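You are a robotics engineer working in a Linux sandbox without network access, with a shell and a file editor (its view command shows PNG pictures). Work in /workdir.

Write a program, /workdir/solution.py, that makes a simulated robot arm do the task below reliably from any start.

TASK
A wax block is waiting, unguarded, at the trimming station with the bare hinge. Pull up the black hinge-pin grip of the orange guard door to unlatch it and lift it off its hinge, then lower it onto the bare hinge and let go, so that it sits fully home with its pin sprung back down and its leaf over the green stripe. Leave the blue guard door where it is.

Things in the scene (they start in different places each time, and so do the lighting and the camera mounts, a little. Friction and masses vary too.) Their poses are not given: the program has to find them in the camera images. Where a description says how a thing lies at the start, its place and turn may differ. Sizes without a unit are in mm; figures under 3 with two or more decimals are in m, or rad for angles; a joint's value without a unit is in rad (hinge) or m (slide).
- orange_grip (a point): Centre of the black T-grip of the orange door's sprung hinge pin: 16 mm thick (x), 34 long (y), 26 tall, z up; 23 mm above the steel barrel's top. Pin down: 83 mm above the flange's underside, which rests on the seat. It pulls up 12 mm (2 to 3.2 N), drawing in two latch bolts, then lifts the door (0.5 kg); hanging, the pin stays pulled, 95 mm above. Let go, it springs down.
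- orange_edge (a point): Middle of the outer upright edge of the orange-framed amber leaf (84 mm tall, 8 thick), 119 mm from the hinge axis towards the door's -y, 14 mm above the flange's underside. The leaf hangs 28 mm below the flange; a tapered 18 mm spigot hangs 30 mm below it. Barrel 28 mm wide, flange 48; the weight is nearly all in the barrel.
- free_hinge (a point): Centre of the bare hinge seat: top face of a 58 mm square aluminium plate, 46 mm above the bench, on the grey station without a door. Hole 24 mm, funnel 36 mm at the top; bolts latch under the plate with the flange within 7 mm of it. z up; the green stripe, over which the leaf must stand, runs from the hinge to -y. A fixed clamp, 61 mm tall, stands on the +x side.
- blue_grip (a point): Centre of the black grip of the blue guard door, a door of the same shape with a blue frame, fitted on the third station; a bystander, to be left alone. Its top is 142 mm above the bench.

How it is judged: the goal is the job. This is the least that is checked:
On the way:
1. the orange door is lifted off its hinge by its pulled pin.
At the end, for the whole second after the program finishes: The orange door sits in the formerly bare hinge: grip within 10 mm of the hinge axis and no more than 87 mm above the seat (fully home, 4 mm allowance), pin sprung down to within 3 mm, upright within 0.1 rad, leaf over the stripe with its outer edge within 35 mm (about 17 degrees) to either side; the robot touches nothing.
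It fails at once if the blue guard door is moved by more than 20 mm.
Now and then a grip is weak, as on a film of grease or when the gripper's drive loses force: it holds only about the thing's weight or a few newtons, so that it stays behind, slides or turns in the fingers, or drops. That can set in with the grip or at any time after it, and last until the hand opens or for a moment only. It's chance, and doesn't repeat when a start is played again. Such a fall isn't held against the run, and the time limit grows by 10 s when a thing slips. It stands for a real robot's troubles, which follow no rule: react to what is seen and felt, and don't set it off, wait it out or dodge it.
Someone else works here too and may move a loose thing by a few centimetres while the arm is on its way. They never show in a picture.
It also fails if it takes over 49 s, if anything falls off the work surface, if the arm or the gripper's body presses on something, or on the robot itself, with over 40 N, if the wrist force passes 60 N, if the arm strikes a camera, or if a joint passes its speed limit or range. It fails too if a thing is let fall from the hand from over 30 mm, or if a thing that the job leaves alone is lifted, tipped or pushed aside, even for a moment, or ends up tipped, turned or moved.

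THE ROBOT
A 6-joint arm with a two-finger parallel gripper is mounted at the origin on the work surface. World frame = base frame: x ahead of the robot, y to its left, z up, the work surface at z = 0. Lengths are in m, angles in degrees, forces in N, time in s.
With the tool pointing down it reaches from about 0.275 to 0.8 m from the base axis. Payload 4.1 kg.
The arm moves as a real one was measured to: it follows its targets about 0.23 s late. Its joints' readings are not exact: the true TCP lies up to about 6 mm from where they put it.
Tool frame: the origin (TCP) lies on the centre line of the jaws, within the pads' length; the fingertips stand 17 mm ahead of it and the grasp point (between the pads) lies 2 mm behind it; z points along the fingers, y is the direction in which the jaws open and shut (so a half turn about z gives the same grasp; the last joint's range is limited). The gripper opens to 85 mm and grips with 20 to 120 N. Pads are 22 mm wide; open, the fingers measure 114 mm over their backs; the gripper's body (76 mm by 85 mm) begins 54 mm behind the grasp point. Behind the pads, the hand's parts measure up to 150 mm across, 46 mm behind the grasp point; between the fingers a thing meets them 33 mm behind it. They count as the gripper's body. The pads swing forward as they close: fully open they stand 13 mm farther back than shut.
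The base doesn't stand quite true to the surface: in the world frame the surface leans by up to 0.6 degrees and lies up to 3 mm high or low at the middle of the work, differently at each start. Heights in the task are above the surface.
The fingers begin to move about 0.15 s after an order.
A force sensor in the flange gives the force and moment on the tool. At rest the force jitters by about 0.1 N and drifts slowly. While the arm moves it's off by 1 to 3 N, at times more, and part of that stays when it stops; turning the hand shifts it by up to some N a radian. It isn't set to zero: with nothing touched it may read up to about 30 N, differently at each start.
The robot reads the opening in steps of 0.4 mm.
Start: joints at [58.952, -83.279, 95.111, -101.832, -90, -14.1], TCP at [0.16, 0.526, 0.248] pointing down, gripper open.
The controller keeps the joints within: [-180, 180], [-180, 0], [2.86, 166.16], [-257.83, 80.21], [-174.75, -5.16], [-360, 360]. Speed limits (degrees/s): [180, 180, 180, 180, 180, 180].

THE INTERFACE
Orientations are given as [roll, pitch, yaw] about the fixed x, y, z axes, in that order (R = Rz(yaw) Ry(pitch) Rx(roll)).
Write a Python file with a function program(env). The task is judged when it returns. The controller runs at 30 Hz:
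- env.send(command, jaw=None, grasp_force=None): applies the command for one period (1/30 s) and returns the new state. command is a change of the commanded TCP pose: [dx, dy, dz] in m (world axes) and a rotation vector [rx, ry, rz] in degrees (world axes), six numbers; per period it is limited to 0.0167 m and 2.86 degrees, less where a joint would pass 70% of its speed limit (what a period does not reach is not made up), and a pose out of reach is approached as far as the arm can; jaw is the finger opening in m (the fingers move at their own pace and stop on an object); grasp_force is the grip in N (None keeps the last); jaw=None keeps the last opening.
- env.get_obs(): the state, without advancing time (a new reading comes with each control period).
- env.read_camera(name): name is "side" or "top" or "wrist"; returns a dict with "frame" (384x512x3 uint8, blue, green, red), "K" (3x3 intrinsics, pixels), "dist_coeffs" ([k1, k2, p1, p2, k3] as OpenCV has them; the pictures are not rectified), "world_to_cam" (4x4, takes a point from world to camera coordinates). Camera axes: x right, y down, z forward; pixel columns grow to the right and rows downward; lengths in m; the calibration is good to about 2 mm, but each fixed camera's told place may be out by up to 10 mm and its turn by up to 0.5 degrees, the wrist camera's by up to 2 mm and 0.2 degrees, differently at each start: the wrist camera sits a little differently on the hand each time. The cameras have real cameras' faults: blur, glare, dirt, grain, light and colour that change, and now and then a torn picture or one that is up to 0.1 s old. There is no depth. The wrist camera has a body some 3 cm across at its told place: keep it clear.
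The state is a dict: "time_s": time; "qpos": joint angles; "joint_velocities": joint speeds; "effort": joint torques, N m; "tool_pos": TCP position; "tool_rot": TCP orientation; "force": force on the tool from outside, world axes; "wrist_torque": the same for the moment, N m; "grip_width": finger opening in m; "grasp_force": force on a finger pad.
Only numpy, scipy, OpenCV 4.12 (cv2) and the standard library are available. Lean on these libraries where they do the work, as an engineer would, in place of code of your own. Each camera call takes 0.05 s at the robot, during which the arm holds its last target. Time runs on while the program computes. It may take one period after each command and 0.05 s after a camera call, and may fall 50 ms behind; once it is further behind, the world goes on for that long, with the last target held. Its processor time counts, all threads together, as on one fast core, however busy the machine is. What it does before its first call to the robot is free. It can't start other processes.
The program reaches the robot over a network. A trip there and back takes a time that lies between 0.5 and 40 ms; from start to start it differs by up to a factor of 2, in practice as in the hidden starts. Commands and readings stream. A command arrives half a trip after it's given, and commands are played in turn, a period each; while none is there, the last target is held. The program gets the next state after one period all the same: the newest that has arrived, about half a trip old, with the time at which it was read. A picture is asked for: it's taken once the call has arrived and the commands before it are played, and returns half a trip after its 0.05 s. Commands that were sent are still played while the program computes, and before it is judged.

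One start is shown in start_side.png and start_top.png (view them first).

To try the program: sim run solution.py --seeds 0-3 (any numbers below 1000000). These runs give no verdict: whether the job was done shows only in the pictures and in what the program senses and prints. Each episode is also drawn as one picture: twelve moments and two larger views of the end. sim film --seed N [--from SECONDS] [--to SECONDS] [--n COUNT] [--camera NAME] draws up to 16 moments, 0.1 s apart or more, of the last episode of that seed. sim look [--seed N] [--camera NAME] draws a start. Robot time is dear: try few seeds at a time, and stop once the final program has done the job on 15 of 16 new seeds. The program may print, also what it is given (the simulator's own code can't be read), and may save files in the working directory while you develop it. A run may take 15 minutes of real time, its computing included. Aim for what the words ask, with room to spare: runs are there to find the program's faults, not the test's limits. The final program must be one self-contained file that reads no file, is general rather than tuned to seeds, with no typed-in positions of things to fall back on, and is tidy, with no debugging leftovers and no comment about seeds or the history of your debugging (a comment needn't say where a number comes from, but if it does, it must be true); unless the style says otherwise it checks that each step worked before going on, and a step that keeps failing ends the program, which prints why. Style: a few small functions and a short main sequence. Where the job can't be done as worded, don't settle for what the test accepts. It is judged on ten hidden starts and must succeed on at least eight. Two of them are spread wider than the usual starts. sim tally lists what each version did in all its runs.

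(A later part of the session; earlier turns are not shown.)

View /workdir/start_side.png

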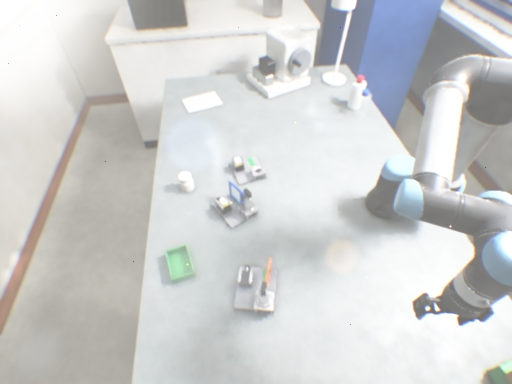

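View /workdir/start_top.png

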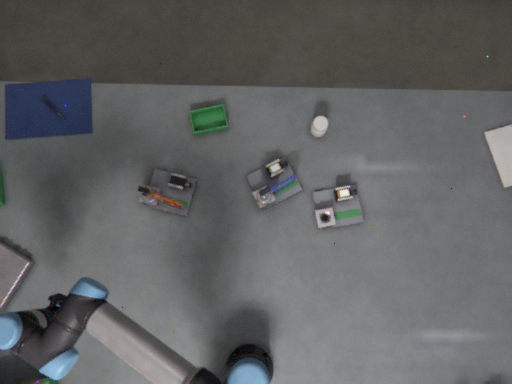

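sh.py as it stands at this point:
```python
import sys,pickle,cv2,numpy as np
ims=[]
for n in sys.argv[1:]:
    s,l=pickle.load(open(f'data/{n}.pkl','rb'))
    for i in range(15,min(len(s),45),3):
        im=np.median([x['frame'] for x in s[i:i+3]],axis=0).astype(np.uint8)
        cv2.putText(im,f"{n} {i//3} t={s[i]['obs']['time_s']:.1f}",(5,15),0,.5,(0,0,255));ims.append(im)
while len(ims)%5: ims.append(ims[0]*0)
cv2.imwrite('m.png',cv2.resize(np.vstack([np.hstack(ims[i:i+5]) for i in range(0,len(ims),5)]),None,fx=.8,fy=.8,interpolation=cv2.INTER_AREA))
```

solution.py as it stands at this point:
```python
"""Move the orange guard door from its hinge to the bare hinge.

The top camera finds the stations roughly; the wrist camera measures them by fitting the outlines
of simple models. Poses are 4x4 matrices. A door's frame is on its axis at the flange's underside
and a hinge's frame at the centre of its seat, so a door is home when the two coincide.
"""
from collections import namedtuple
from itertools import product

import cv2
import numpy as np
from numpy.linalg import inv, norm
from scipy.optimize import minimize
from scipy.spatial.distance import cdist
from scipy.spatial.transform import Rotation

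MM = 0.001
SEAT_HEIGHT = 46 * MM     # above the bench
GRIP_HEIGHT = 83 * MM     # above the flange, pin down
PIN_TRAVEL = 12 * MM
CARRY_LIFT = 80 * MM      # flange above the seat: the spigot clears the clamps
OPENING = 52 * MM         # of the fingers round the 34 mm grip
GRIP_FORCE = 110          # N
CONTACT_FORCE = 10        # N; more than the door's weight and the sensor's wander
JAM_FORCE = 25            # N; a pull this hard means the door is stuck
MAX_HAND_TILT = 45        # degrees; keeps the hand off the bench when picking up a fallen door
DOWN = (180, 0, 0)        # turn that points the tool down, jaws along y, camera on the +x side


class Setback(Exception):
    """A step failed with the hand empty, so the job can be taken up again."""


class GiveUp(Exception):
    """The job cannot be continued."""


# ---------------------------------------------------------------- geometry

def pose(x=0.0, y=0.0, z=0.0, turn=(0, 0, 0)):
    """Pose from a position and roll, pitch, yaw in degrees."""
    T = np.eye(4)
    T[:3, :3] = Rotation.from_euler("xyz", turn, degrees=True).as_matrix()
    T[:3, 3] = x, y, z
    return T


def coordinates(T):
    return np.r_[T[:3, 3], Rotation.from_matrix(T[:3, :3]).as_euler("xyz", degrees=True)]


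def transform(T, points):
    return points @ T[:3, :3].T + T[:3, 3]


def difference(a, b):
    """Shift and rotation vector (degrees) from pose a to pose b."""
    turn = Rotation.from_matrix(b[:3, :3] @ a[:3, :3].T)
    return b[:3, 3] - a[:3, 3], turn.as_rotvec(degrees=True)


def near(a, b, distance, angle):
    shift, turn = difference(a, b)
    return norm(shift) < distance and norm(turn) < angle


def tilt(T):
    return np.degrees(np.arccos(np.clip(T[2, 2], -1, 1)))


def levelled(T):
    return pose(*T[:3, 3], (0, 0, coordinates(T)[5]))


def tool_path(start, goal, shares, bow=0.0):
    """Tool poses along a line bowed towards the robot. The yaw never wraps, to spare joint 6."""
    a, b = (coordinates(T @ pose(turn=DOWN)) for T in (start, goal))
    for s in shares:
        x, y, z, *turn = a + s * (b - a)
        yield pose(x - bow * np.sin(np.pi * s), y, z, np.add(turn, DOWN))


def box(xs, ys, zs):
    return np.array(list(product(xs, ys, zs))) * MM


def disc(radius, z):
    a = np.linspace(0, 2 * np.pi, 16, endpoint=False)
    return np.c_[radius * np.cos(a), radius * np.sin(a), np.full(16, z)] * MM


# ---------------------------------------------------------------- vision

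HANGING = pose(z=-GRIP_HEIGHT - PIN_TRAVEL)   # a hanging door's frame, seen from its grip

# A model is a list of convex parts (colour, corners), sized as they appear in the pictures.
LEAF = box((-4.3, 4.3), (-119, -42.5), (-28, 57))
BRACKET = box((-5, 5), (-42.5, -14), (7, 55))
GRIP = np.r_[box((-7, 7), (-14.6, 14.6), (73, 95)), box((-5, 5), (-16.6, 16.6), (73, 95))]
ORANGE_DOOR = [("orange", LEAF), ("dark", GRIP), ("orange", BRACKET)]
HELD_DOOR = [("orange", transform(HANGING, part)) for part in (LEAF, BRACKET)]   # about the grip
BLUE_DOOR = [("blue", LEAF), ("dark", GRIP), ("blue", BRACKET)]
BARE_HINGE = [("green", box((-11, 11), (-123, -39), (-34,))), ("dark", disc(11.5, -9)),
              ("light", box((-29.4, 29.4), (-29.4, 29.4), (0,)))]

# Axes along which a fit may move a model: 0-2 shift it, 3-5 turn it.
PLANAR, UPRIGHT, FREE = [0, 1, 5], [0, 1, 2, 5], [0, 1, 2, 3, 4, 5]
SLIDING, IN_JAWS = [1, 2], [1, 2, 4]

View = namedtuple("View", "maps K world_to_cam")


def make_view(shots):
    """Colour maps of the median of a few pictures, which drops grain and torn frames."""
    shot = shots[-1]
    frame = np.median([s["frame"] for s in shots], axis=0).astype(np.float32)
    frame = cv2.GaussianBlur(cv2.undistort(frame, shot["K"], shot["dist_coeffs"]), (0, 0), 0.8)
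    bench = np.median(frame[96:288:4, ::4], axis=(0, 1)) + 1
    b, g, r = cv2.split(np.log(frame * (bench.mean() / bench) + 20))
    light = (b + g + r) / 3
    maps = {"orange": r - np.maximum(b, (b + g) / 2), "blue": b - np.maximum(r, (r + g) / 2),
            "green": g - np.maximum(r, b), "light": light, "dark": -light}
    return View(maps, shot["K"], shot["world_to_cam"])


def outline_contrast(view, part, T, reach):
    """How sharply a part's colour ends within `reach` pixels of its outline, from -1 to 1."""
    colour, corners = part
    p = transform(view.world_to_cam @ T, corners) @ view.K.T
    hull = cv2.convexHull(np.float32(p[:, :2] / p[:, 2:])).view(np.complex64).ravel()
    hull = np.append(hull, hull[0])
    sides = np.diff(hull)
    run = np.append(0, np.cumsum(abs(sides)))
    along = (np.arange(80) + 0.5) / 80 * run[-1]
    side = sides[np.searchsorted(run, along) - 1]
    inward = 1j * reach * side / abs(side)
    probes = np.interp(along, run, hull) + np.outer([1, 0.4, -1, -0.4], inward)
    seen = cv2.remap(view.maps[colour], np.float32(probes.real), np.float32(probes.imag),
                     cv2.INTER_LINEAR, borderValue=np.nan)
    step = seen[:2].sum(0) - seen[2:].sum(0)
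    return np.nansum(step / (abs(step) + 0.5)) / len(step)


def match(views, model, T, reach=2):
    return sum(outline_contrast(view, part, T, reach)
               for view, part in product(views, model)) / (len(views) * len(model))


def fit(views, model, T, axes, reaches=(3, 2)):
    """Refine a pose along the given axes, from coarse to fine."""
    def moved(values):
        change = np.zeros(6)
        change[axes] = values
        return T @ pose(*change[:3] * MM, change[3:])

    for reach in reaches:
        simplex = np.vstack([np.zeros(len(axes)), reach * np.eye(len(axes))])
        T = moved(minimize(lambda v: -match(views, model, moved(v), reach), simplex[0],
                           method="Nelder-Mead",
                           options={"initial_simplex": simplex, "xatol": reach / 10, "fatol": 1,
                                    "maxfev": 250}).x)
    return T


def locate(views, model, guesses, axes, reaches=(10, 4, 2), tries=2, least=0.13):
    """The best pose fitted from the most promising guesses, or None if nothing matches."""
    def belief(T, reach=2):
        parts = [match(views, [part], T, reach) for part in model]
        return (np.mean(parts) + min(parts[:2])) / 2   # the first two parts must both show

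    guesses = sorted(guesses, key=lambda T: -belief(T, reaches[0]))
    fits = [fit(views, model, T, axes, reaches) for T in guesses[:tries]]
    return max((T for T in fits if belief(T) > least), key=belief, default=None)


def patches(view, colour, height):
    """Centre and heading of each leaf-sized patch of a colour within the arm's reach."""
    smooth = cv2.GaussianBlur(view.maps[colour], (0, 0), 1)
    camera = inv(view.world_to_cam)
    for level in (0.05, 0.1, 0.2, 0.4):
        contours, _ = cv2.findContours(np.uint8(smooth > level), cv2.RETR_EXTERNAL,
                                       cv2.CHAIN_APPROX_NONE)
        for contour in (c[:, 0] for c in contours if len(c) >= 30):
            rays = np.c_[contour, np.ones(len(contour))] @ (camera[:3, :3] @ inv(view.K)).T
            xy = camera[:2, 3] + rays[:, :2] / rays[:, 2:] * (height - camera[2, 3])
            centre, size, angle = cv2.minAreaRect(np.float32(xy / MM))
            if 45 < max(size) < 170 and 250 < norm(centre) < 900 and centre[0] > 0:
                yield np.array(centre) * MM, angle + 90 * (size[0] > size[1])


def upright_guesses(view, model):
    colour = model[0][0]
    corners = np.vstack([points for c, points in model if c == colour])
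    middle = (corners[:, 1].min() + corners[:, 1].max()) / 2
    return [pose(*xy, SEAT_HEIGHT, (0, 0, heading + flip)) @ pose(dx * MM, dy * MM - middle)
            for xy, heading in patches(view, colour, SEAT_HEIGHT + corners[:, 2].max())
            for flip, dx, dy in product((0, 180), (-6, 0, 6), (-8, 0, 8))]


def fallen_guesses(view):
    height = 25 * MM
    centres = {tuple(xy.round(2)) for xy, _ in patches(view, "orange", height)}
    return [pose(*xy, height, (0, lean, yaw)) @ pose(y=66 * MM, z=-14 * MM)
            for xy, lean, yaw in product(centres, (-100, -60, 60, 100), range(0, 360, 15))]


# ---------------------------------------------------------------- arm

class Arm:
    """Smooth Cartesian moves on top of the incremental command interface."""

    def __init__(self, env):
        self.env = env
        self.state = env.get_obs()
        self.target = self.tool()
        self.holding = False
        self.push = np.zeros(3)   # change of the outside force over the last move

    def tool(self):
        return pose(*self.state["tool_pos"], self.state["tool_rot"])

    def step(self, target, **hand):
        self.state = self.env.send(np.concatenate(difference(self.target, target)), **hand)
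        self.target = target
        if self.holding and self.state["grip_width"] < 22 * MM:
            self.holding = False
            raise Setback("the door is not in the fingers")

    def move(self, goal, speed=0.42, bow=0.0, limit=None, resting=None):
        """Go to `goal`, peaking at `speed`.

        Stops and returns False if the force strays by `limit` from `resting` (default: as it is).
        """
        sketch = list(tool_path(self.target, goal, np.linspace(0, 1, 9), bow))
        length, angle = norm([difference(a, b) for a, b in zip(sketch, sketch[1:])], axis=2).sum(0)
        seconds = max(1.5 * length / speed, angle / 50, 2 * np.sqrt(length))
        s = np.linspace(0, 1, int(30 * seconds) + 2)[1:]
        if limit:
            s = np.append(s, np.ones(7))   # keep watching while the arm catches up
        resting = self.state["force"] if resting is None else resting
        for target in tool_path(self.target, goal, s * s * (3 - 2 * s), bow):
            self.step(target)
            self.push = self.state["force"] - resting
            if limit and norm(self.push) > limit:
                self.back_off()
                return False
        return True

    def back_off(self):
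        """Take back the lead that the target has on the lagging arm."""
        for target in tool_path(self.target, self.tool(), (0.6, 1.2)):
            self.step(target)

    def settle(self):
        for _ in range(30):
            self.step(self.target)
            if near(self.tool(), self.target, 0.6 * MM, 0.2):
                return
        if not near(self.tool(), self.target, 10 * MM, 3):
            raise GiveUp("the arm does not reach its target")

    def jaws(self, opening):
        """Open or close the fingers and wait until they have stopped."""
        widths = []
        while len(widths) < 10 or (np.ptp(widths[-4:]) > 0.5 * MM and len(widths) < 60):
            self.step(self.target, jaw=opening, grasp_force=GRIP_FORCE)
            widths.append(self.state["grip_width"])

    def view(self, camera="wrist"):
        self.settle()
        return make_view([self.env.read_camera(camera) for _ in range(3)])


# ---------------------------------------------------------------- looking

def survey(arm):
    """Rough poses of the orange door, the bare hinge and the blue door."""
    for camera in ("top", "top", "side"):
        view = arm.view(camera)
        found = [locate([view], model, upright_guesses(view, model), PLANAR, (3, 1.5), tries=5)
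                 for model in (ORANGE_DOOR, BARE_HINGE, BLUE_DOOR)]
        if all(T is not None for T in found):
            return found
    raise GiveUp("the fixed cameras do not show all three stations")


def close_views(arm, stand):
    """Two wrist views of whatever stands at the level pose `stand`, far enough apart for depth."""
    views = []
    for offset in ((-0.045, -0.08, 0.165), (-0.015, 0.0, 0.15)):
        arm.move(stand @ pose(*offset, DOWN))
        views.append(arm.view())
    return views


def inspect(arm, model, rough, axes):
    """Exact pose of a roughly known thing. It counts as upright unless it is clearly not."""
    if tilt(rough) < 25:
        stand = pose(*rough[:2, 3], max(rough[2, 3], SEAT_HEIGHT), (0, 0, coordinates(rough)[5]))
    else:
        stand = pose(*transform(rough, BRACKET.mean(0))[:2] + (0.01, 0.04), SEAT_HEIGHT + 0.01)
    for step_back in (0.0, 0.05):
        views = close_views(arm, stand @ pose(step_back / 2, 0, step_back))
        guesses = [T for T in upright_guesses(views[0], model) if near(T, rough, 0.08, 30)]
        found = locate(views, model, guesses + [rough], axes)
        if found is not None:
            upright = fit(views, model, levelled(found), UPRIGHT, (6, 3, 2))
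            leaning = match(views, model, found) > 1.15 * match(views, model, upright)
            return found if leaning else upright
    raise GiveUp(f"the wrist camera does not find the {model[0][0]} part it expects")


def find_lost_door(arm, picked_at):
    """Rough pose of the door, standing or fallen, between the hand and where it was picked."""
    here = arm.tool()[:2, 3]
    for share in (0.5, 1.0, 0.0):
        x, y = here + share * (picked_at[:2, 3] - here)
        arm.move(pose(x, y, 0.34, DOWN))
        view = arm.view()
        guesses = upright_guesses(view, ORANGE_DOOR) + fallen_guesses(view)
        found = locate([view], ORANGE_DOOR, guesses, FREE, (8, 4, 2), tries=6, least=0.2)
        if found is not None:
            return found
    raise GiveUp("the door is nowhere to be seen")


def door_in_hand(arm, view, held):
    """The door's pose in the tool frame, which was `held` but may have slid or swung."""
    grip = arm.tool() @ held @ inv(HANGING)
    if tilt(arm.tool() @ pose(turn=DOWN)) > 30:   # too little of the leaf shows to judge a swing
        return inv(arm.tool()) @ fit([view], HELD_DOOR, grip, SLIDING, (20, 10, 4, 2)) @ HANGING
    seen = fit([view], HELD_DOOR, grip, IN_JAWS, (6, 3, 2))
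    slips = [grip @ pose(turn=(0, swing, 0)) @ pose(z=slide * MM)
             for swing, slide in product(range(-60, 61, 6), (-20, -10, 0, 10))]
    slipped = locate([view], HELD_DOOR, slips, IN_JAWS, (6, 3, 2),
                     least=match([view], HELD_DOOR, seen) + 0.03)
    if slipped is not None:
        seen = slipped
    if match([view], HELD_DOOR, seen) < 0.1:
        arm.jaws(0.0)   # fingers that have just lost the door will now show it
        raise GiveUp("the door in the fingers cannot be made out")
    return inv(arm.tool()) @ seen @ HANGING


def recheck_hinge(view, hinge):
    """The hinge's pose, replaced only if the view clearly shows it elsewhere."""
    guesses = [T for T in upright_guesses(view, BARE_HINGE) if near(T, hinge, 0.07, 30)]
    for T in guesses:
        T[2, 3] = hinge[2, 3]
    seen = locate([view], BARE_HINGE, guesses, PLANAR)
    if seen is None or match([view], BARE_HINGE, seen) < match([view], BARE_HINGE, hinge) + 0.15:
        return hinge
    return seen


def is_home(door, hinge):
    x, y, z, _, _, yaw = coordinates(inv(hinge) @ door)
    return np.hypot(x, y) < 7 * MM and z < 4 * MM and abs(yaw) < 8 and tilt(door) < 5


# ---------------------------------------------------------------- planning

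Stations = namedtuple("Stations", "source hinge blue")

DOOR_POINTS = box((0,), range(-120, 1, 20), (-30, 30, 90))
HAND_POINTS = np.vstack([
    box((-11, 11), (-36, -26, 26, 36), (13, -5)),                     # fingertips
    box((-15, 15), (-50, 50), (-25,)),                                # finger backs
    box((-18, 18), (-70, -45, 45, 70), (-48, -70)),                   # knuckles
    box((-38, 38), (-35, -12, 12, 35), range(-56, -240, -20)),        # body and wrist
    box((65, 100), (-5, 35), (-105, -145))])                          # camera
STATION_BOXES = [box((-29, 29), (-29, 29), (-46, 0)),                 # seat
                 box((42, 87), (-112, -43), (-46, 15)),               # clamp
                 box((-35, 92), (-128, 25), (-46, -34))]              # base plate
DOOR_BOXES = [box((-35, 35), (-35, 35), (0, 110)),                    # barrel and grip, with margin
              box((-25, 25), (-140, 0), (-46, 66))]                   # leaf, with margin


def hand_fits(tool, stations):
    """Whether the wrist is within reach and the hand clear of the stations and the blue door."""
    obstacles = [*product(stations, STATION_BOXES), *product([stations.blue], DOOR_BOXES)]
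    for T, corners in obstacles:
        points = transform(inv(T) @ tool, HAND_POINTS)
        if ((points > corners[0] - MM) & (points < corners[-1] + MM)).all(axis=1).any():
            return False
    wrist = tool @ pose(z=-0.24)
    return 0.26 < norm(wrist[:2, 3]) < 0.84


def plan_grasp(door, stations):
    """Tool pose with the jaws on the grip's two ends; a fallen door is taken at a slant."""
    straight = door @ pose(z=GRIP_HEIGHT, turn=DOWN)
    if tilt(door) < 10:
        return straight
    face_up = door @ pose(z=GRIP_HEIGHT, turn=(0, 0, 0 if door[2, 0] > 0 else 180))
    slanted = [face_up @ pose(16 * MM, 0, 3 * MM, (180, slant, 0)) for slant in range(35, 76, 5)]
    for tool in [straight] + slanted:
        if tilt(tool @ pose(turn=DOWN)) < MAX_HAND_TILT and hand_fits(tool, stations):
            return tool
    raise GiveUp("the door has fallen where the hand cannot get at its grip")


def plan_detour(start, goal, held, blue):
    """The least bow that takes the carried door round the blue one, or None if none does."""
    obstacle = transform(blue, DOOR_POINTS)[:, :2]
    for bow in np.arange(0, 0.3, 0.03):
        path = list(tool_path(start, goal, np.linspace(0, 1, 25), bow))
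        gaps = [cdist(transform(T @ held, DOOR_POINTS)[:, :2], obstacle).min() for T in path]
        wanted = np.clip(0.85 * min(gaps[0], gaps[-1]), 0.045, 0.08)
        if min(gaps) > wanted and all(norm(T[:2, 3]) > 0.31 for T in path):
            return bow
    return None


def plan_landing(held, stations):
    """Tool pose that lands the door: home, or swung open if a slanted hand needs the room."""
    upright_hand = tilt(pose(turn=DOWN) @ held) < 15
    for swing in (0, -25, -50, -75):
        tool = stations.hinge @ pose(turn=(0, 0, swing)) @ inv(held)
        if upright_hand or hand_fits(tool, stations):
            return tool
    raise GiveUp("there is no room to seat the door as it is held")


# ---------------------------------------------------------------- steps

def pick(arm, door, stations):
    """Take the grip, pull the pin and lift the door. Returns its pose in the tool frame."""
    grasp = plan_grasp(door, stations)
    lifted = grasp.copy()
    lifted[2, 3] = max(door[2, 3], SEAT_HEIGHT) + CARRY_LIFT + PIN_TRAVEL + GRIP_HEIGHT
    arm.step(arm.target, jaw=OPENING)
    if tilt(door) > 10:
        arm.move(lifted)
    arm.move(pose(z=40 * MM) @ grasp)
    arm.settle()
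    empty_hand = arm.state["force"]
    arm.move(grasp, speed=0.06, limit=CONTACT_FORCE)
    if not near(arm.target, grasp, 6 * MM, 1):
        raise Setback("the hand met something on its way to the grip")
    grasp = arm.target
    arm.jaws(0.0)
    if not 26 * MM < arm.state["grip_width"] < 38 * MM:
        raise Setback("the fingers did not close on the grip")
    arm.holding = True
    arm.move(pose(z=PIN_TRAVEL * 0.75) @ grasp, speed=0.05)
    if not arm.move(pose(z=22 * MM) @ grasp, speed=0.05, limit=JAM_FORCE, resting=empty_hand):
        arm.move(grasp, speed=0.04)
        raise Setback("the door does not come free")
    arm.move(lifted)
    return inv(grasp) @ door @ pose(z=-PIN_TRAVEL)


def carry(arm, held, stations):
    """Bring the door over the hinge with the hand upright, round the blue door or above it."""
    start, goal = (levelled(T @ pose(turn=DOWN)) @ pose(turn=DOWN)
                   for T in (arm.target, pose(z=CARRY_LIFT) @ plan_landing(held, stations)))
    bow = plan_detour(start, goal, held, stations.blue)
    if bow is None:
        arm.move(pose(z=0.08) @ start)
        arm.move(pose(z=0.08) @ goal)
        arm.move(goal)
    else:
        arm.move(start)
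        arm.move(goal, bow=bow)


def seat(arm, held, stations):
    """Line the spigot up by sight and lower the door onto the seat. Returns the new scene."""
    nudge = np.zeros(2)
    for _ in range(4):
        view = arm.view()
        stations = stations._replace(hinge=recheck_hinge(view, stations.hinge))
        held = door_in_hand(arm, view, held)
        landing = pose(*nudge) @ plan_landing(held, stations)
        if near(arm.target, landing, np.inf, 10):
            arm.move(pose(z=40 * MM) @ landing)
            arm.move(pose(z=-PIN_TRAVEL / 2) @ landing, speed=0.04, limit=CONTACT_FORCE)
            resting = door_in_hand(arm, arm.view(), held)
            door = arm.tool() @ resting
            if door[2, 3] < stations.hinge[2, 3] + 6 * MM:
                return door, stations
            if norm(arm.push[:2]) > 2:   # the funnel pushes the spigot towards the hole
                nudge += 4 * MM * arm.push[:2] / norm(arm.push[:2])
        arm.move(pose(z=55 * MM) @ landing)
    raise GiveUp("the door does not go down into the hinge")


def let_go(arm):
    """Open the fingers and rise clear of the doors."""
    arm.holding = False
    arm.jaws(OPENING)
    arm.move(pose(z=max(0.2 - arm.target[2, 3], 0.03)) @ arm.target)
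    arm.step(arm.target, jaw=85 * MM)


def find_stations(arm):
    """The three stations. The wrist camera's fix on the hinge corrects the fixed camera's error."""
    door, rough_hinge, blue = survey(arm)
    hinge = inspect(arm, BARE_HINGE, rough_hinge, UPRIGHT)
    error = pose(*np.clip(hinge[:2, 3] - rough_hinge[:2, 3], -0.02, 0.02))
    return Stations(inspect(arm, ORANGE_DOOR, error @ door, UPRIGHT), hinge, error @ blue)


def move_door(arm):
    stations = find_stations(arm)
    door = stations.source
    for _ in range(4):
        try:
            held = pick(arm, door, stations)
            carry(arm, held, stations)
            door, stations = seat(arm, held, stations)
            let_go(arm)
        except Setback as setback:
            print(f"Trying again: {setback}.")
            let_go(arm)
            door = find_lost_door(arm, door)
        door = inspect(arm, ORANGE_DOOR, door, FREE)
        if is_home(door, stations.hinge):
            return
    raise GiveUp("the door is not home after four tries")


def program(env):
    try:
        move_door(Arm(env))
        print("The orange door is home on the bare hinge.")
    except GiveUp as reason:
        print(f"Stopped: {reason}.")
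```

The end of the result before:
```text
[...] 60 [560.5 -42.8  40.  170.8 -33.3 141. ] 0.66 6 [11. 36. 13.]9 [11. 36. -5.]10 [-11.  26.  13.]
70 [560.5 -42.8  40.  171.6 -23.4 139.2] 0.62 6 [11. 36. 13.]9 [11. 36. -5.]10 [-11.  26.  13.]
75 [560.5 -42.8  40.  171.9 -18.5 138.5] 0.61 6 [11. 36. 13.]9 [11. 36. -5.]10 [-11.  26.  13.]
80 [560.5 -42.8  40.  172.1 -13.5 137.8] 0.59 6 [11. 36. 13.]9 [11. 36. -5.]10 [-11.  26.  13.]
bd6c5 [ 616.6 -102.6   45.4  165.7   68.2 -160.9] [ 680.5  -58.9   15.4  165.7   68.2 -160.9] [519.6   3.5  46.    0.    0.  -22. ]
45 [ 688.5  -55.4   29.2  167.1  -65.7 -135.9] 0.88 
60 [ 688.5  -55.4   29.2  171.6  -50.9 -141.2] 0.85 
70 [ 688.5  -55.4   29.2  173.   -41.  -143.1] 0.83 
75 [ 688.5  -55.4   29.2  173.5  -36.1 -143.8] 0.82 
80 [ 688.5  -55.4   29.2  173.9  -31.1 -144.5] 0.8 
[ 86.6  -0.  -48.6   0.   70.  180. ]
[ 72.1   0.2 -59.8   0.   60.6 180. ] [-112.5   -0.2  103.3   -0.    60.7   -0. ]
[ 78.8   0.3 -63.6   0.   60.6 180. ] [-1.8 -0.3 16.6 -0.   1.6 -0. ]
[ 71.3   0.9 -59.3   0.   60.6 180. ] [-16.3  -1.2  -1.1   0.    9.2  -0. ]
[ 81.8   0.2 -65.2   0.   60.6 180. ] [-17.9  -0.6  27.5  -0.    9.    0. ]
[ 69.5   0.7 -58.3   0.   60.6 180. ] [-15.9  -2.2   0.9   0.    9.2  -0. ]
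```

```bash
cd /workdir; grep -c SLIDING solution.py; (cat solution.py wrap.py drop.py; echo "DROP=(2.3,3.0)") > dev.py; sim run dev.py --seeds 20,22,15 | grep -v drawn;  (cat solution.py wrap.py drop.py; echo "DROP=(0.5,1.5)") > dev.py; sim run dev.py --seeds 24-25 | grep -v drawn
```

```text
2
seed 20: ran (41.7 s, 3.92 s of it while the program computed)
  peaks (forces smoothed over 0.04 s; joint_speed as a share of its limit): {'wrist_N': 5.86, 'joint_speed': 0.45}
  printed:
    4.8 inspect [592.6 204.7  50.8   0.    0.    1.1] m=0.71
    8.8 inspect [ 564.9 -217.1   52.9    0.     0.    38.5] m=0.57
    12.8 plan_detour None 
    DROP at 13.6833 [ 0.57 -0.2   0.31]
    Trying again: the door is not in the fingers.
    17.8 find_lost_door [576.  -32.3  50.7  -0.4   0.1 -21.6] m=0.23
    23.7 inspect [579.7 -32.5  52.2  12.7  -2.6 -26.6] m=0.14
    23.7 is_home [ -17.4 -236.9    1.3   12.7   -2.6  -27.7] 
    Trying again: the fingers did not close on the grip.
    32.1 find_lost_door [ 667.    50.1   56.1    4.4    2.5 -179.6] m=0.24
    Stopped: the wrist camera does not find the orange part it expects.
    log bd6c5
seed 22: ran (43.03 s, 1.85 s of it while the program computed)
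  peaks (forces smoothed over 0.04 s; joint_speed as a share of its limit): {'wrist_N': 6.39, 'joint_speed': 0.61}
  printed:
    6.0 inspect [ 400.7 -313.6   48.2    0.     0.     5.9] m=0.59
    10.3 inspect [610.3 317.6  47.    0.    0.   11. ] m=0.60
    14.3 plan_detour None 
    DROP at 15.6 [0.59 0.25 0.3 ]
    Trying again: the door is not in the fingers.
    19.6 find_lost_door [522.9 220.4  31.1 147.4 -75.5 146.1] m=0.54
    22.6 inspect [522.7 224.7  31.2 155.3 -73.9 139.4] m=0.49
    22.6 is_home [177.1 522.8 -17.  155.3 -73.9 133.5] 
    29.0 plan_detour 0.09 
    33.1 door_in_hand [ 72.9  -0.1 -62.   -0.  -59.4   0. ] m=-1.00
    34.9 door_in_hand [ 80.7  -3.9 -66.6  -0.  -59.4   0. ] m=-1.00
    37.3 door_in_hand [ 76.2  -2.1 -64.   -0.  -59.4   0. ] m=-1.00
    37.3 seat [-0.   1.8 -0.7  0.   0.  -0. ] 
    41.7 inspect [ 402.2 -310.6   49.     0.     0.     7.8] m=0.59
    41.7 is_home [1.8 2.9 0.8 0.  0.  1.8] 
    The orange door is home on the bare hinge.
    log b8039
seed 15: ran (31.79 s, 1.68 s of it while the program computed)
  peaks (forces smoothed over 0.04 s; joint_speed as a share of its limit): {'wrist_N': 12.93, 'joint_speed': 0.49}
  printed:
    4.5 inspect [527.3 237.6  49.8   0.    0.  -18.2] m=0.56
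    8.6 inspect [ 508.7 -237.7   45.     0.     0.   -27.4] m=0.52
    12.6 plan_detour 0.09 
    DROP at 13.6 [ 0.44 -0.08  0.22]
    Trying again: the door is not in the fingers.
    17.9 find_lost_door [394.4 104.3  31.5 156.4 -77.9 146.2] m=0.43
    21.1 inspect [395.5 104.   22.3 175.7 -77.5 124.5] m=0.26
    21.1 is_home [ -83.5 -168.   -27.5  175.7  -77.5  142.7] 
    27.4 plan_detour 0.15 
    Stopped: the arm does not reach its target.
    log 26884
3 run
seed 24: ran (21.0 s, 1.25 s of it while the program computed)
  peaks (forces smoothed over 0.04 s; joint_speed as a share of its limit): {'wrist_N': 6.74, 'joint_speed': 0.25}
  printed:
    4.2 inspect [475.4 321.1  52.    0.    0.    0.7] m=0.61
    7.5 inspect [513.7 119.3  47.9   0.    0.  -24.2] m=0.38
    DROP at 10.5083 [0.51 0.12 0.14]
    11.5 plan_detour 0.0 
    13.4 door_in_hand [  -0.9    2.9 -117.8    0.     0.6   -0. ] m=-1.00
    15.9 door_in_hand [   0.4    3.2 -113.1    0.    -0.2   -0. ] m=-1.00
    15.9 seat [ 1.   0.3 -1.2 -0.  -0.7 -0. ] 
    19.6 inspect [475.3 321.   50.8   0.    0.    1.4] m=0.47
    19.6 is_home [-0.2 -0.1 -1.2  0.   0.   0.7] 
    The orange door is home on the bare hinge.
    log b812b
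seed 25: ran (34.03 s, 2.23 s of it while the program computed)
  peaks (forces smoothed over 0.04 s; joint_speed as a share of its limit): {'wrist_N': 7.06, 'joint_speed': 0.37}
  printed:
    6.3 inspect [ 620.2 -359.3   51.5    0.     0.    -5.2] m=0.58
    9.4 inspect [584.2 -98.6  50.1   0.    0.  -15.3] m=0.54
    DROP at 13.0083 [ 0.58 -0.1   0.15]
    13.4 plan_detour 0.0 
    Trying again: the door is not in the fingers.
    16.8 find_lost_door [582.7 -99.9  47.9   1.   -0.8  -8.9] m=0.55
    19.9 inspect [ 582.1 -100.6   49.7    0.     0.    -8.4] m=0.54
    19.9 is_home [-61.3 254.3  -1.8   0.    0.   -3.2] 
    23.9 plan_detour 0.0 
    26.3 door_in_hand [ -1.1   1.1 -96.8   0.    0.7   0. ] m=-1.00
    28.9 door_in_hand [ -0.6   2.2 -91.1   0.    0.4   0. ] m=-1.00
    28.9 seat [ 0.3  1.3 -0.3  0.  -0.3  0. ] 
    32.7 inspect [ 621.1 -358.4   51.1    0.     0.    -4.8] m=0.55
    32.7 is_home [ 0.8  1.1 -0.4  0.   0.   0.4] 
    The orange door is home on the bare hinge.
    log 792be
2 run
```

```bash
cd /workdir; python3 sh.py bd6c5 26884; python3 - <<'E'
import pickle,numpy as np
np.set_printoptions(precision=0,suppress=True,linewidth=200)
s,l=pickle.load(open(f'data/26884.pkl','rb'))
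for o in [o for o in l if 21<o['time_s']][::9]: print('%.2f'%o['time_s'],o['tool_pos']*1000,o['tool_rot'],o['qpos'],o['force'],'%.1f'%(o['grip_width']*1000))
E
cat > t5.py <<'E'
exec(open('t3.py').read().split('for n in')[0])
import glob
for f in sorted(glob.glob('data/?????.pkl')):
    n=f[5:10];V,T=load(n);a=A(V);st=find_stations(a)
    P=lambda vs,m,X:np.array([match(vs,[p],X) for p in m])
    d,h,b=survey(A(V))
    print(n,P(V[:1],ORANGE_DOOR,d),P(V[:1],BARE_HINGE,h),P(V[1:3],BARE_HINGE,st.hinge),P(V[3:5],ORANGE_DOOR,st.source))
    if n in('bd6c5','26884','7fd8d','1a27c','b8039','f9c77'):
        a.T=T[5];d=find_lost_door(a,st.source);print('   ',desc(d),P(V[5:6],ORANGE_DOOR,d))
E
python3 t5.py
```

View /workdir/m.png

```text
21.08 [350. 155. 206.] [180.  -0.   0.] [   3. -106.  122. -106.  -90.    3.] [ 0. -6.  3.] 84.9
21.38 [350. 155. 206.] [-180.   -1.   -1.] [   3. -107.  123. -107.  -90.    5.] [ 0. -5.  3.] 62.4
21.68 [350. 159. 208.] [180.  -7. -10.] [   5. -109.  126. -113.  -92.   15.] [ 0. -6.  3.] 52.1
21.98 [350. 165. 211.] [179. -18. -25.] [  13. -111.  130. -123. -101.   37.] [ 0. -7.  4.] 52.1
22.28 [350. 171. 215.] [180. -29. -42.] [  23. -106.  130. -126. -117.   63.] [-1. -7.  5.] 52.1
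22.58 [351. 177. 219.] [-180.  -39.  -55.] [  31. -100.  126. -119. -129.   85.] [-1. -7.  5.] 52.1
22.88 [352. 179. 212.] [-179.  -42.  -60.] [  33.  -97.  125. -117. -132.   92.] [-2. -6.  6.] 52.1
23.18 [353. 180. 151.] [-179.  -42.  -60.] [  33.  -91.  130. -128. -132.   93.] [-1. -6.  5.] 52.1
23.48 [352. 180.  81.] [-179.  -42.  -60.] [  33.  -82.  134. -141. -132.   93.] [-1. -6.  4.] 52.1
23.78 [351. 180.  61.] [-179.  -42.  -60.] [  33.  -79.  136. -145. -132.   93.] [-2. -7.  5.] 52.1
24.08 [351. 179.  59.] [-179.  -42.  -60.] [  33.  -79.  136. -146. -132.   93.] [-2. -7.  5.] 52.1
24.38 [351. 180.  54.] [-179.  -42.  -60.] [  33.  -78.  136. -147. -132.   93.] [-3. -6.  6.] 52.1
24.68 [351. 180.  39.] [-179.  -42.  -60.] [  33.  -75.  136. -150. -132.   93.] [-2. -6.  5.] 52.1
24.98 [351. 179.  24.] [-179.  -42.  -60.] [  33.  -73.  137. -153. -132.   93.] [-2. -7.  5.] 52.1
25.28 [351. 179.  20.] [-179.  -42.  -60.] [  33.  -72.  137. -154. -132.   93.] [-2. -6.  5.] 52.1
25.58 [352. 180.  20.] [-179.  -43.  -61.] [  33.  -72.  137. -154. -133.   93.] [-7. -4. 17.] 31.6
25.88 [351. 180.  21.] [-179.  -42.  -60.] [  33.  -72.  137. -154. -132.   93.] [-2. -7.  1.] 31.6
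26.18 [351. 179.  29.] [-179.  -42.  -60.] [  33.  -73.  137. -152. -132.   93.] [-2. -7. -1.] 31.6
26.48 [351. 180.  38.] [-179.  -42.  -60.] [  33.  -75.  137. -150. -132.   93.] [-2. -7. -0.] 31.6
26.78 [351. 179.  44.] [-179.  -42.  -60.] [  33.  -76.  136. -149. -132.   93.] [-2. -7. -1.] 31.6
27.08 [352. 180.  95.] [-179.  -42.  -60.] [  33.  -84.  134. -138. -132.   93.] [-3. -6. -0.] 31.6
27.38 [353. 181. 176.] [-179.  -42.  -60.] [  33.  -94.  128. -123. -132.   93.] [-2. -6.  1.] 31.6
27.68 [352. 180. 215.] [-179.  -41.  -60.] [  32.  -98.  124. -116. -131.   92.] [-2. -6. -0.] 31.6
27.98 [351. 178. 218.] [-180.  -27.  -60.] [  24. -102.  122. -113. -117.   84.] [-3. -7. -1.] 31.6
28.28 [350. 178. 218.] [179.  -8. -60.] [  13. -104.  120. -108.  -98.   73.] [-2. -8. -3.] 31.6
28.58 [343. 181. 220.] [180.  -1. -59.] [   8. -106.  120. -104.  -91.   67.] [ 1. -8. -3.] 31.6
28.88 [300. 193. 223.] [180.  -0. -50.] [  11. -111.  123. -102.  -90.   61.] [-3. -7. -3.] 31.6
29.18 [333. 210. 226.] [180.   0. -36.] [  12. -105.  118. -103.  -90.   48.] [-3. -8. -1.] 31.6
29.48 [460. 226. 230.] [180.   0. -23.] [  11.  -88.  103. -105.  -90.   34.] [ 3. -9. -1.] 31.6
29.78 [521. 231. 227.] [180.   0. -19.] [  10.  -80.   94. -104.  -90.   29.] [ 1. -6. -3.] 31.6
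30.08 [528. 231. 227.] [180.   0. -18.] [  10.  -79.   93. -104.  -90.   28.] [-0. -6. -2.] 31.6
30.38 [528. 231. 227.] [180.   0. -18.] [  10.  -79.   93. -104.  -90.   28.] [ 0. -6. -2.] 31.6
0c220 [0.42 0.4  0.28] [0.4  0.59 0.41] [0.59 0.76 0.58] [0.6  0.57 0.4 ]
11d03 [0.53 0.56 0.47] [0.44 0.76 0.64] [0.61 0.73 0.62] [0.63 0.61 0.4 ]
1a27c [0.61 0.5  0.53] [0.49 0.8  0.63] [0.66 0.24 0.6 ] [0.66 0.63 0.43]
    [500.8  18.   35.5  88.7  81.3  44.9] [0.56 0.29 0.45]
26884 [0.56 0.47 0.44] [0.5  0.74 0.57] [0.57 0.52 0.59] [0.63 0.52 0.4 ]
    [394.4 104.3  31.5 156.4 -77.9 146.2] [0.53 0.54 0.23]
2d6fe [0.59 0.57 0.43] [0.52 0.76 0.54] [0.56 0.41 0.63] [0.66 0.57 0.43]
53a50 [0.55 0.52 0.41] [0.53 0.63 0.51] [0.63 0.2  0.62] [0.67 0.61 0.5 ]
5b8ff [0.57 0.54 0.34] [0.54 0.78 0.53] [0.67 0.65 0.61] [0.68 0.56 0.46]
792be [0.58 0.5  0.4 ] [0.49 0.74 0.58] [0.59 0.5  0.65] [0.64 0.59 0.38]
7a6db [0.57 0.64 0.42] [0.54 0.74 0.63] [0.66 0.66 0.69] [0.64 0.62 0.39]
7fd8d [0.59 0.57 0.47] [0.54 0.77 0.61] [0.54 0.76 0.54] [0.45 0.62 0.37]
    [565.  219.1  27.3  58.4  74.1  58.9] [0.37 0.38 0.39]
8b515 [0.59 0.5  0.47] [0.53 0.75 0.41] [0.6  0.49 0.56] [0.62 0.63 0.39]
b692d [0.6  0.56 0.28] [0.52 0.66 0.48] [0.66 0.43 0.63] [0.62 0.43 0.41]
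b8039 [0.58 0.5  0.5 ] [0.52 0.6  0.48] [0.63 0.48 0.65] [0.67 0.65 0.49]
    [522.9 220.4  31.1 147.4 -75.5 146.1] [0.62 0.55 0.45]
b812b [0.6  0.58 0.52] [0.55 0.77 0.62] [0.53 0.79 0.52] [0.36 0.5  0.27]
bb867 [0.53 0.59 0.49] [0.51 0.76 0.65] [0.58 0.72 0.57] [0.61 0.58 0.4 ]
bd6c5 [0.6  0.57 0.31] [0.53 0.76 0.59] [0.66 0.79 0.68] [0.65 0.58 0.46]
    [576.  -32.3  50.7  -0.4   0.1 -21.6] [0.22 0.28 0.17]
c120a [0.54 0.46 0.33] [0.5  0.77 0.56] [0.41 0.32 0.37] [0.52 0.44 0.28]
e8c41 [0.51 0.49 0.32] [0.54 0.74 0.56] [0.62 0.77 0.62] [0.6  0.63 0.33]
f9c77 [0.57 0.49 0.38] [0.49 0.79 0.61] [0.62 0.68 0.69] [0.66 0.6  0.46]
    [538.5 -69.9  32.4  44.8  79.3  72. ] [0.67 0.37 0.42]
```

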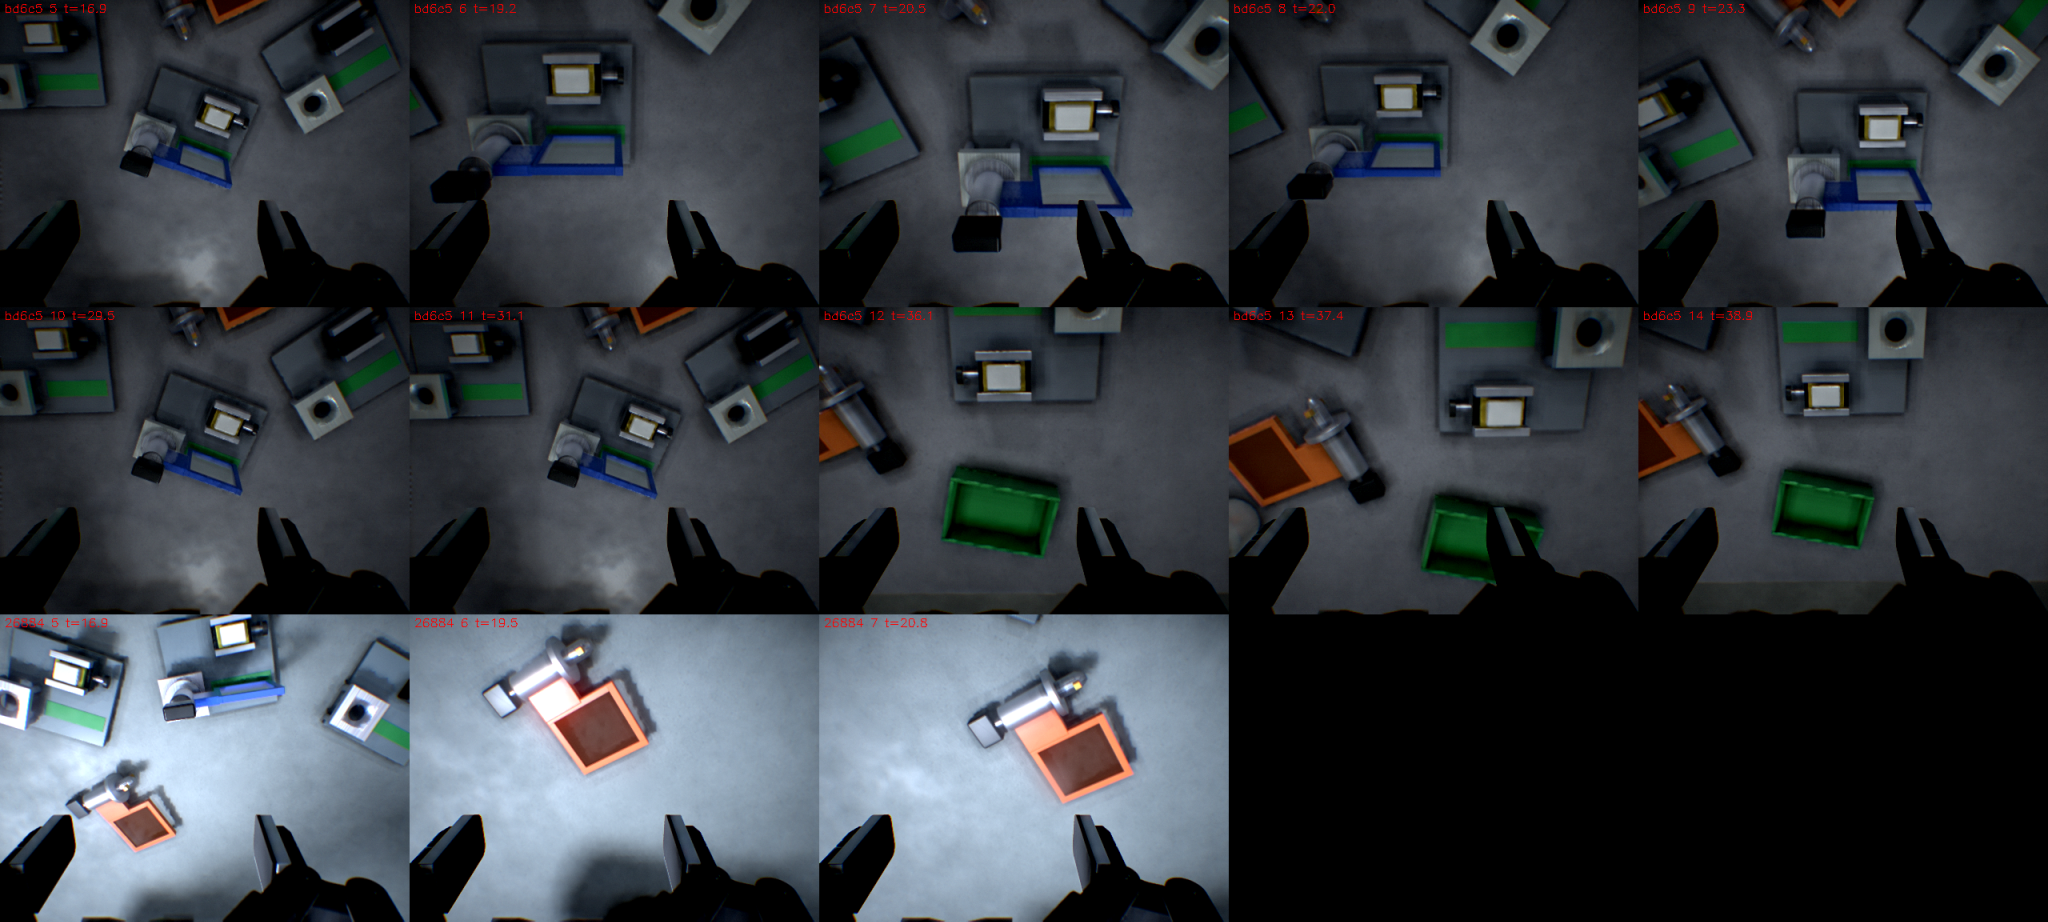

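```bash
cd /workdir; python3 - <<'E'
s=open('solution.py').read()
def r(a,b):
    global s
    assert s.count(a)==1,a; s=s.replace(a,b)
def rep(a,b,new):
    global s
    i=s.index(a);j=s.index(b,i);s=s[:i]+new+s[j:]
rep('def tool_path','def box','''def tool_path(start, goal, shares, bow=0.0):
    """Tool poses along a line that is bowed towards the robot but keeps away from its base.

    The yaw never wraps, so that the last joint cannot wind up.
    """
    a, b = (coordinates(T @ pose(turn=DOWN)) for T in (start, goal))
    least_radius = min(0.32, norm(a[:2]), norm(b[:2]))
    for s in shares:
        x, y, z, *turn = a + s * (b - a)
        xy = np.array([x - bow * np.sin(np.pi * s), y])
        yield pose(*xy * max(1, least_radius / norm(xy)), z, np.add(turn, DOWN))


def eased(steps):
    s = np.linspace(0, 1, steps + 1)
    return s * s * (3 - 2 * s)


''')
rep('        sketch = list','        resting = self','''        sketch = list(tool_path(self.target, goal, eased(16), bow))
        shifts, turns = norm([difference(a, b) for a, b in zip(sketch, sketch[1:])], axis=2).T
        seconds = max(16 * shifts.max() / speed, 16 * turns.max() / 75, 2 * np.sqrt(shifts.sum()))
        shares = eased(int(30 * seconds) + 1)[1:]
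        if limit:
            shares = np.append(shares, np.ones(7))   # keep watching while the arm catches up
''')
r('goal, s * s * (3 - 2 * s), bow)','goal, shares, bow)')
rep('    def settle','    def jaws','''    def settle(self):
        """Wait for the arm to arrive, making up any motion that the controller has cut short."""
        goal = self.target
        for _ in range(2):
            for _ in range(30):
                self.step(goal)
                if near(self.tool(), goal, 0.6 * MM, 0.2):
                    return
            if near(self.tool(), goal, 2 * MM, 1):
                return
            self.target = self.tool()
            self.move(goal, speed=0.1, limit=CONTACT_FORCE)
        raise GiveUp("the arm does not reach its target")

''')
r(''' and all(norm(T[:2, 3]) > 0.31 for T in path)''','')
r('''    for share in (0.5, 1.0, 0.0):
        x, y = here + share * (picked_at[:2, 3] - here)
        arm.move(pose(x, y, 0.34, DOWN))
''','''    for share, ahead in ((0.5, 0.03), (0.5, 0.15), (1.0, 0.0), (0.0, 0.0), (0.5, -0.1)):
        xy = here + share * (picked_at[:2, 3] - here) + (ahead, 0)
        arm.move(pose(*xy * np.clip(norm(xy), 0.32, 0.72) / norm(xy), 0.34, DOWN))
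''')
r('''tries=6, least=0.2)
        if found is not None:''','''tries=6)
        if found is not None and match([view], ORANGE_DOOR[:1], found) > 0.3:   # not a wax block''')
r('''        if found is not None:
            upright =''','''        if found is not None and match(views, model[:1], found) > 0.18:
            upright =''')
r('''            self.move(goal, speed=0.1, limit=CONTACT_FORCE)
''','''            if not self.move(goal, speed=0.05, limit=CONTACT_FORCE):
                break
''')
open('solution.py','w').write(s)
E
(cat solution.py wrap.py drop.py; echo "DROP=(2.3,3.2)") > dev.py; sim run dev.py --seeds 15,20,11,17 | grep -v drawn
```

```text
seed 15: ran (34.98 s, 2.24 s of it while the program computed)
  peaks (forces smoothed over 0.04 s; joint_speed as a share of its limit): {'wrist_N': 7.45, 'joint_speed': 0.32}
  printed:
    4.5 inspect [527.3 237.5  49.7   0.    0.  -18.2] m=0.56
    8.6 inspect [ 508.6 -237.8   45.2    0.     0.   -27.4] m=0.52
    12.6 plan_detour 0.09 
    DROP at 14.075 [0.46 0.11 0.22]
    Trying again: the door is not in the fingers.
    18.4 find_lost_door [504.4 190.9  48.5   3.4   0.2 -16.4] m=0.46
    21.6 inspect [507.1 192.4  47.8   4.2  -0.6 -17. ] m=0.52
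    21.6 is_home [ -5.1 -49.2  -1.8   4.2  -0.6   1.2] 
    25.6 plan_detour 0.0 
    27.2 door_in_hand [ -1.    2.2 -96.3   0.    0.6  -0. ] m=-1.00
    29.9 door_in_hand [ -0.2   2.6 -89.8   0.    0.2  -0. ] m=-1.00
    29.9 seat [ 0.5  0.3  0.6 -0.  -0.4  0. ] 
    33.7 inspect [527.1 237.   49.9   0.    0.  -17.3] m=0.53
    33.7 is_home [ 0.  -0.5  0.3  0.   0.   0.9] 
    The orange door is home on the bare hinge.
    log 26884
seed 20: ran (24.17 s, 2.56 s of it while the program computed)
  peaks (forces smoothed over 0.04 s; joint_speed as a share of its limit): {'wrist_N': 5.58, 'joint_speed': 0.41}
  printed:
    4.8 inspect [592.6 204.7  50.6   0.    0.    1.1] m=0.71
    8.7 inspect [ 564.8 -217.1   52.5    0.     0.    38.4] m=0.57
    12.6 plan_detour None 
    DROP at 13.5333 [ 0.57 -0.21  0.3 ]
    Trying again: the door is not in the fingers.
    19.8 find_lost_door [701.6 -91.5  41.1 162.5  75.9 152.1] m=0.49
    22.9 inspect [700.6 -91.1  39.8 163.3  74.9 153.2] m=0.49
    22.9 is_home [ 102.3 -297.9  -10.8  163.3   74.9  152.1] 
    Stopped: the door has fallen where the hand cannot get at its grip.
    log bd6c5
seed 11: ran (30.23 s, 3.88 s of it while the program computed)
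  peaks (forces smoothed over 0.04 s; joint_speed as a share of its limit): {'wrist_N': 5.58, 'joint_speed': 0.37}
  printed:
    4.5 inspect [460.8 388.6  44.9   0.    0.  -18.8] m=0.65
    9.4 inspect [ 581.2 -309.1   47.1    0.     0.   -10.6] m=0.50
    13.4 plan_detour 0.18 
    DROP at 14.5583 [ 0.42 -0.12  0.22]
    Trying again: the door is not in the fingers.
    Stopped: the door is nowhere to be seen.
    log 0c220
seed 17: ran (22.55 s, 1.72 s of it while the program computed)
  peaks (forces smoothed over 0.04 s; joint_speed as a share of its limit): {'wrist_N': 6.55, 'joint_speed': 0.31}
  printed:
    4.2 inspect [583.2 352.8  55.2   0.    0.   -5.2] m=0.65
    8.9 inspect [ 582.1 -258.9   49.8    0.     0.    18.1] m=0.58
    12.9 plan_detour 0.0 
    DROP at 13.9917 [ 0.58 -0.05  0.23]
    Trying again: the door is not in the fingers.
    18.3 find_lost_door [638.6  98.2  39.3 161.8  78.  169.3] m=0.52
    21.2 inspect [637.6  98.9  36.3 158.9  76.4 167. ] m=0.51
    21.2 is_home [  77.1 -247.9  -18.9  158.9   76.4  172.2] 
    Stopped: the door has fallen where the hand cannot get at its grip.
    log 5b8ff
4 run
```

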